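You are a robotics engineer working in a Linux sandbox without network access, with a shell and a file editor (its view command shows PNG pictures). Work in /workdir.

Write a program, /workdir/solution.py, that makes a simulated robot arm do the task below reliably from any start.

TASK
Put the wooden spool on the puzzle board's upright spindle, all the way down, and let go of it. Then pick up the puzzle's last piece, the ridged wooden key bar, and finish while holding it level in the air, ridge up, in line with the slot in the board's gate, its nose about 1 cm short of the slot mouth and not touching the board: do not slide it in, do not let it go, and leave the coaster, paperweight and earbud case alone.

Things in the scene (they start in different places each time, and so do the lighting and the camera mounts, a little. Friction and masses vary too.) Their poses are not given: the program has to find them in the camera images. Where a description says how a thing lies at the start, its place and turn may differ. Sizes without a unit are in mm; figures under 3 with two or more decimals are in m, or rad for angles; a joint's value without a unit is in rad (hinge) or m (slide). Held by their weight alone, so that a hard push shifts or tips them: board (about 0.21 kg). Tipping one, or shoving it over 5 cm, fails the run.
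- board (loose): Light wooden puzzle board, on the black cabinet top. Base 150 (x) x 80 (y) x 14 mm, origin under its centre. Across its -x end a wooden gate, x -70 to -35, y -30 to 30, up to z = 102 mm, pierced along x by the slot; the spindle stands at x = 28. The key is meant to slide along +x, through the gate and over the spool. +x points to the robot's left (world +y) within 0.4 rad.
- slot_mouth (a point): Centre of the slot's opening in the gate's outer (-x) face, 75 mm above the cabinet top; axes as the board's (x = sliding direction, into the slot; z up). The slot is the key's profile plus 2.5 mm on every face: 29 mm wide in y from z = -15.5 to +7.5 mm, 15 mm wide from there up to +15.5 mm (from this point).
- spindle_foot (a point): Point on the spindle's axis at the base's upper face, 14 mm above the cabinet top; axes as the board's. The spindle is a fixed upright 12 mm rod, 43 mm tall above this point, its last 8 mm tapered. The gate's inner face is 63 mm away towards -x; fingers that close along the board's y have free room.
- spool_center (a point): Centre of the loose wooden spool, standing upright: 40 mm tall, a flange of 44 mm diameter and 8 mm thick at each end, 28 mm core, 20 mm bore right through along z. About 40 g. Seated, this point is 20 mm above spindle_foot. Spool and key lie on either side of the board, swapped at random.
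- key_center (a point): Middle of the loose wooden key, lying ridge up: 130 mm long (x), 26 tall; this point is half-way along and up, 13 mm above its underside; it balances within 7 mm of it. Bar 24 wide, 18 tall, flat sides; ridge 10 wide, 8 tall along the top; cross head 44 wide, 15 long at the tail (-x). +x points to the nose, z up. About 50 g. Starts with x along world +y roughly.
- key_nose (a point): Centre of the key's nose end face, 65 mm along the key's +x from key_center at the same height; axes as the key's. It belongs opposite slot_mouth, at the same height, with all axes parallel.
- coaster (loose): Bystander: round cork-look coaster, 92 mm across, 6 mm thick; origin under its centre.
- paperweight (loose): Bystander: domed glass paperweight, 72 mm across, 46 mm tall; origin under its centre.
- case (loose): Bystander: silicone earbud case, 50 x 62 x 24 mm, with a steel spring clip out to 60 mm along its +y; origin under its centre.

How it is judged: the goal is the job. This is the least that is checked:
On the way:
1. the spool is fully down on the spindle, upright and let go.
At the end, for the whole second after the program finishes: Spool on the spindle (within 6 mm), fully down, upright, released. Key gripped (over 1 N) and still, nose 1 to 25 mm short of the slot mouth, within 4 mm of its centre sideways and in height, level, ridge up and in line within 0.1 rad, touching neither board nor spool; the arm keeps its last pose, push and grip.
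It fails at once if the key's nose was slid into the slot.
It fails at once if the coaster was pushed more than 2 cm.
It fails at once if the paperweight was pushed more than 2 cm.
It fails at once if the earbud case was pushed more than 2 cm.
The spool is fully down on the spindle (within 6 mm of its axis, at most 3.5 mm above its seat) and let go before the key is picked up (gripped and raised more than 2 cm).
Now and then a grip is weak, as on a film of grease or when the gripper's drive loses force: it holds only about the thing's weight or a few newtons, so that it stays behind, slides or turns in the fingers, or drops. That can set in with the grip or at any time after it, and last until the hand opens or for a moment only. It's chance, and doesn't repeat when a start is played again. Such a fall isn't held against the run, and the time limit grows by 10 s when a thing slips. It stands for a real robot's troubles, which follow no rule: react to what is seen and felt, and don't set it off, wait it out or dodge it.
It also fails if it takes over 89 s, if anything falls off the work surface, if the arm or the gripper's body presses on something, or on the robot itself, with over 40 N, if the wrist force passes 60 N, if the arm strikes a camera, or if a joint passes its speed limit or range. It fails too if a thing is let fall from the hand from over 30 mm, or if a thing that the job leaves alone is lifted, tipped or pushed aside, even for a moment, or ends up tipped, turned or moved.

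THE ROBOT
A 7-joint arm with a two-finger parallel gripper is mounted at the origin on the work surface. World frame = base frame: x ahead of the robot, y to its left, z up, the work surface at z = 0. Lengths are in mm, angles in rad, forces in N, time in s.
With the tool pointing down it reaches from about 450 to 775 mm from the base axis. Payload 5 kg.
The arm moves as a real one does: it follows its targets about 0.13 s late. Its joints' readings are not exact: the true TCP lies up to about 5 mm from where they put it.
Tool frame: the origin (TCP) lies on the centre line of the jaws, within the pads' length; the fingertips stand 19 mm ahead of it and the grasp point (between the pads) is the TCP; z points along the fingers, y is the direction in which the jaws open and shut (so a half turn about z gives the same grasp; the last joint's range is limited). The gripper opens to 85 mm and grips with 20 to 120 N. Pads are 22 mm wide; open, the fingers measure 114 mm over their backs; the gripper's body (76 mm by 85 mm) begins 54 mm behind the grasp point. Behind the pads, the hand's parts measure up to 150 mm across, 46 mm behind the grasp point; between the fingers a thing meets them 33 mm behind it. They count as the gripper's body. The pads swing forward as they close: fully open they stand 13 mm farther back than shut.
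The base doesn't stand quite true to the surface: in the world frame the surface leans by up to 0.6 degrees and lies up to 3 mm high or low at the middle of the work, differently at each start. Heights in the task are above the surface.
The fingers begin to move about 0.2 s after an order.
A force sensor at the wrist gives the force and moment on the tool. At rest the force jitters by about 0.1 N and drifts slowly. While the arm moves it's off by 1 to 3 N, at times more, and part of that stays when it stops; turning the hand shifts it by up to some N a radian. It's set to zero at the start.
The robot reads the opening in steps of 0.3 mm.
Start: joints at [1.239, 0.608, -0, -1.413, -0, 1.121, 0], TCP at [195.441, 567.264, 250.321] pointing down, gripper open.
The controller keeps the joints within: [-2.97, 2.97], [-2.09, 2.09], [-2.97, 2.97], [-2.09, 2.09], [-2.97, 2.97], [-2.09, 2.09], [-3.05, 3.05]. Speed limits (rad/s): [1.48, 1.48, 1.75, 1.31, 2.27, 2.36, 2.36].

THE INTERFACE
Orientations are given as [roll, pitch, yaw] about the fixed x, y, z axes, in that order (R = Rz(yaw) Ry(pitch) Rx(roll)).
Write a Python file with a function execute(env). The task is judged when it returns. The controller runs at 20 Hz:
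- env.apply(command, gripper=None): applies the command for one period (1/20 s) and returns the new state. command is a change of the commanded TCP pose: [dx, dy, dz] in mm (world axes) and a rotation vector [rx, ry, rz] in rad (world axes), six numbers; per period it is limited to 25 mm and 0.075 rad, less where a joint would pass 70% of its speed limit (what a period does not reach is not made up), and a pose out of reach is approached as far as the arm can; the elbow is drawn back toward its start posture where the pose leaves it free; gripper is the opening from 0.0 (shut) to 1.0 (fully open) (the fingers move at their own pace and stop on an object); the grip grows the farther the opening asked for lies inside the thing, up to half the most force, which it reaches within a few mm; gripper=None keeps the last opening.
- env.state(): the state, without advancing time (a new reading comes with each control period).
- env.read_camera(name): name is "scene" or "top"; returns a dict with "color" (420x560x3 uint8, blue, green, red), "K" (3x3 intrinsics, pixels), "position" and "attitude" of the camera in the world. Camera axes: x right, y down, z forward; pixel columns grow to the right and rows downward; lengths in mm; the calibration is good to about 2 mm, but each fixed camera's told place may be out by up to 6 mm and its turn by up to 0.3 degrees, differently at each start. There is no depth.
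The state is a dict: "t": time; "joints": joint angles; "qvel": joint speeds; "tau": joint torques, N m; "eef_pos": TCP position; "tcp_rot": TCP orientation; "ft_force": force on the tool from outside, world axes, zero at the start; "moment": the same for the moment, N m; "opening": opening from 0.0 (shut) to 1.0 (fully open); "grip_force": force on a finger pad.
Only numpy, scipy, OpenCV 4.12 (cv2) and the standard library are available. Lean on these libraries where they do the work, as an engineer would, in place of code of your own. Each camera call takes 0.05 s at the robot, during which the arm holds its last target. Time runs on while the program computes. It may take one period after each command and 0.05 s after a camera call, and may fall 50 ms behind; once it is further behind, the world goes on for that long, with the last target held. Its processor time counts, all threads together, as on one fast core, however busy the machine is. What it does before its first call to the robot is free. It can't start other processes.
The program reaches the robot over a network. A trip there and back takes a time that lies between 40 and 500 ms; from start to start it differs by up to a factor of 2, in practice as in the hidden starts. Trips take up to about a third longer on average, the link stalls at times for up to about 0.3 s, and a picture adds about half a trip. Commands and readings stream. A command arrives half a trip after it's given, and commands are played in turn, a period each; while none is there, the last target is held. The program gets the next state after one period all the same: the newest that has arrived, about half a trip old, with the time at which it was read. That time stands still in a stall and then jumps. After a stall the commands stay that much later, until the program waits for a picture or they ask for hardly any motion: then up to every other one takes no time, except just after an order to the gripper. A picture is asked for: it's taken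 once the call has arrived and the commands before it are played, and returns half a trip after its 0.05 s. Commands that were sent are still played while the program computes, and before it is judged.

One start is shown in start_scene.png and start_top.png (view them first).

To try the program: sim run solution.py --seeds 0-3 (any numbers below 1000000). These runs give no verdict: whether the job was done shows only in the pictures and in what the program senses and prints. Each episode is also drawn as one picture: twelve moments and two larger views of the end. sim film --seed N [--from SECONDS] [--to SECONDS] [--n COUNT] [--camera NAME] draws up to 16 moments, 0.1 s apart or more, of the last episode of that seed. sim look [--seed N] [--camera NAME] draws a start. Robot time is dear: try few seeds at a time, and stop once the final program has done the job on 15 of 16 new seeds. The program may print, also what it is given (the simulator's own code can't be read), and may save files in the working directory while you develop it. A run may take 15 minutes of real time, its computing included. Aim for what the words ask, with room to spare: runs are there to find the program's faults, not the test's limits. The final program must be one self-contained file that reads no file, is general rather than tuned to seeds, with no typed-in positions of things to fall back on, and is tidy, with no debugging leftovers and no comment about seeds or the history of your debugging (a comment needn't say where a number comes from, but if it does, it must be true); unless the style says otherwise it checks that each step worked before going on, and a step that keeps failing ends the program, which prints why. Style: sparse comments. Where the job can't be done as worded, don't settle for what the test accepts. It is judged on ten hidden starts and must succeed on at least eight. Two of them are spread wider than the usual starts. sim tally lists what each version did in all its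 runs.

View /workdir/start_scene.png

View /workdir/start_top.png

```bash
cd /workdir; ls -la; sim --help; sim run --help; sim look --help; sim film --help; python3 -V; nproc
```

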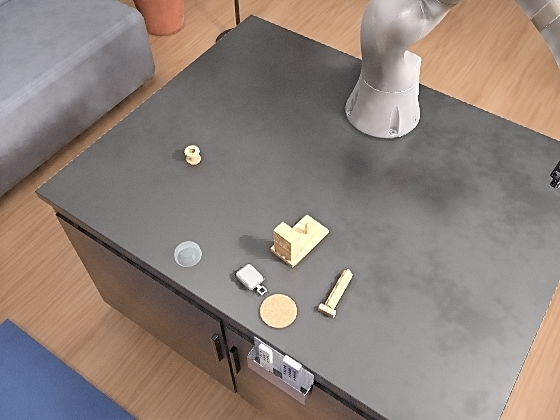

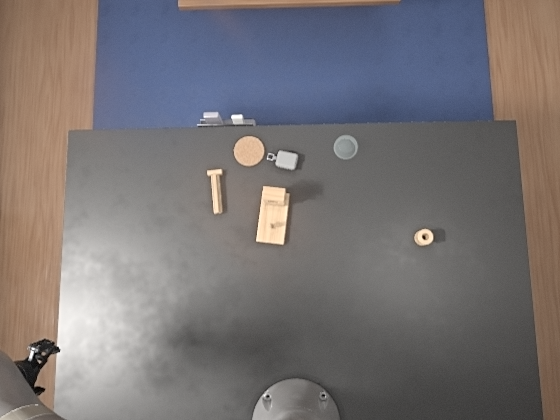

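```text
total 592
drwxr-xr-x  3 agent agent   4096 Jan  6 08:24 .
drwxr-xr-x 23 root  root    4096 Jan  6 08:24 ..
drwxr-xr-x  2 agent agent   4096 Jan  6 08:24 pics
-rw-r--r--  1 agent agent 326905 Jan  1  1970 start_scene.png
-rw-r--r--  1 agent agent 264212 Jan  1  1970 start_top.png
usage: sim [-h] {run,look,film,tally} ...

positional arguments:
  {run,look,film,tally}

options:
  -h, --help            show this help message and exit
usage: sim run [-h] [--seeds SEEDS] [--film] program

positional arguments:
  program

options:
  -h, --help     show this help message and exit
  --seeds SEEDS
  --film
usage: sim look [-h] [--seed SEED] [--camera CAMERA]

options:
  -h, --help       show this help message and exit
  --seed SEED
  --camera CAMERA
usage: sim film [-h] [--seed SEED] [--from START] [--to STOP] [--n N]
                [--camera CAMERA]

options:
  -h, --help       show this help message and exit
  --seed SEED
  --from START
  --to STOP
  --n N
  --camera CAMERA
Python 3.13.15
4
```

```bash
cd /workdir; mkdir -p data; cat > grab.py <<'E'
import numpy as np, pickle, time, os
def execute(env):
    s=env.state(); print(s)
    out={}
    for n in ("scene","top"):
        out[n]=[env.read_camera(n) for _ in range(2)]
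        c=out[n][0]; print(n,c['K'],c['position'],c['attitude'],list(c.keys()))
    out['s']=s
    k=len(os.listdir('data'))
    pickle.dump(out,open('data/g%03d_%d.pkl'%(k,int(abs(out['top'][0]['position'][0])*1000)),'wb'))
E
sim run grab.py --seeds 0-1; ls data pics; for s in 2 3; do sim look --seed $s; done
```

```text
seed 0: ran (2.17 s)
  peaks (forces smoothed over 0.04 s; joint_speed as a share of its limit): {'wrist_N': 0.02, 'joint_speed': 0.0}
  printed:
    {'t': 0.0, 'joints': array([ 1.23899458e+00,  6.07797195e-01,  1.02541122e-05, -1.41319759e+00,
           -1.55342669e-07,  1.12058697e+00,  1.00034473e-05]), 'qvel': array([-3.77251718e-03, -1.36800217e-03, -3.36504955e-03,  1.50567447e-05,
            2.10588043e-03,  5.99899330e-03,  4.93496275e-04]), 'tau': array([-1.33018780e-01, -5.84518017e+01, -6.05664300e-01,  2.37501777e+01,
           -6.47031022e-01,  2.81582663e-02,  6.09773663e-03]), 'eef_pos': array([195.44052785, 567.26920508, 250.32364692]), 'tcp_rot': array([-3.14158694e+00, -1.09025484e-05,  1.23899306e+00]), 'ft_force': array([0., 0., 0.]), 'moment': array([-0.00263328, -0.0017033 , -0.00396087]), 'grip_force': 0.0, 'opening': 1.001592505854801}
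    scene [[554.13668084   0.         289.49834535]
     [  0.         554.13668084 205.44721127]
     [  0.           0.           1.        ]] [1279.90695645  488.76868683 1297.9841579 ] [-2.52572538 -0.01226185  2.1645884 ] ['color', 'K', 'position', 'attitude']
    top [[451.42343022   0.         289.63690504]
     [  0.         451.42343022 217.87671034]
     [  0.           0.           1.        ]] [ 382.0432594    -7.03766783 1296.28840386] [-2.99078302  0.00398997 -1.57811486] ['color', 'K', 'position', 'attitude']
seed 1: ran (2.11 s)
  peaks (forces smoothed over 0.04 s; joint_speed as a share of its limit): {'wrist_N': 0.04, 'joint_speed': 0.0}
  printed:
    {'t': 0.0, 'joints': array([ 1.23900123e+00,  6.07803158e-01,  1.22813773e-06, -1.41320392e+00,
            1.71309149e-06,  1.12060411e+00, -2.63513619e-06]), 'qvel': array([-0.00337231, -0.00014313,  0.00432612,  0.00315893,  0.00253417,
            0.00295658,  0.00163638]), 'tau': array([-4.62095971e-01, -5.81521701e+01, -7.53425081e-01,  2.38803118e+01,
           -6.57719989e-01,  7.06519232e-03,  5.95683752e-03]), 'eef_pos': array([195.43832758, 567.26114552, 250.31778867]), 'tcp_rot': array([-3.14159041e+00,  1.85287560e-05,  1.23900413e+00]), 'ft_force': array([0., 0., 0.]), 'moment': array([ 0.00390862, -0.00894275,  0.0026458 ]), 'grip_force': 0.0, 'opening': 1.001592505854801}
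    scene [[554.13668084   0.         289.49834535]
     [  0.         554.13668084 205.44721127]
     [  0.           0.           1.        ]] [1292.82811462  475.25689191 1247.95219745] [-2.51328981 -0.00974381  2.13467348] ['color', 'K', 'position', 'attitude']
    top [[451.42343022   0.         289.63690504]
     [  0.         451.42343022 217.87671034]
     [  0.           0.           1.        ]] [ 375.20986163   11.471251   1316.15345712] [-2.99082833  0.00353786 -1.59077399] ['color', 'K', 'position', 'attitude']
2 run
data:
g000_375209.pkl
g001_382043.pkl

pics:
picture: /workdir/pics/look_1.png
picture: /workdir/pics/look_2.png
```

```bash
cd /workdir; cat > grab.py <<'E'
import numpy as np, pickle, time, os
def execute(env):
    s=env.state()
    out={}
    for n in ("scene","top"):
        out[n]=[env.read_camera(n) for _ in range(2)]
    out['s']=s
    k=int(abs(out['top'][0]['position'][0])*1000); print(k)
    pickle.dump(out,open('data/g_%d.pkl'%k,'wb'))
E
sim run grab.py --seeds 2-11 | grep -v peaks; ls data; python3 -c "
import cv2; print(cv2.imread('pics/look_1.png').shape)"
```

View /workdir/pics/look_1.png

```text
seed 2: ran (2.13 s)
  printed:
    373421
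seed 3: ran (2.33 s)
  printed:
    375681
seed 4: ran (2.13 s)
  printed:
    373128
seed 5: ran (2.48 s)
  printed:
    374507
seed 6: ran (2.0 s)
  printed:
    410769
seed 7: ran (2.15 s)
  printed:
    355024
seed 8: ran (2.06 s)
  printed:
    400827
seed 9: ran (2.23 s)
  printed:
    383552
seed 10: ran (2.05 s)
  printed:
    410138
seed 11: ran (2.13 s)
  printed:
    366132
10 run
g000_375209.pkl
g001_382043.pkl
g_355024.pkl
g_366132.pkl
g_373128.pkl
g_373421.pkl
g_374507.pkl
g_375681.pkl
g_383552.pkl
g_400827.pkl
g_410138.pkl
g_410769.pkl
(420, 560, 3)
```

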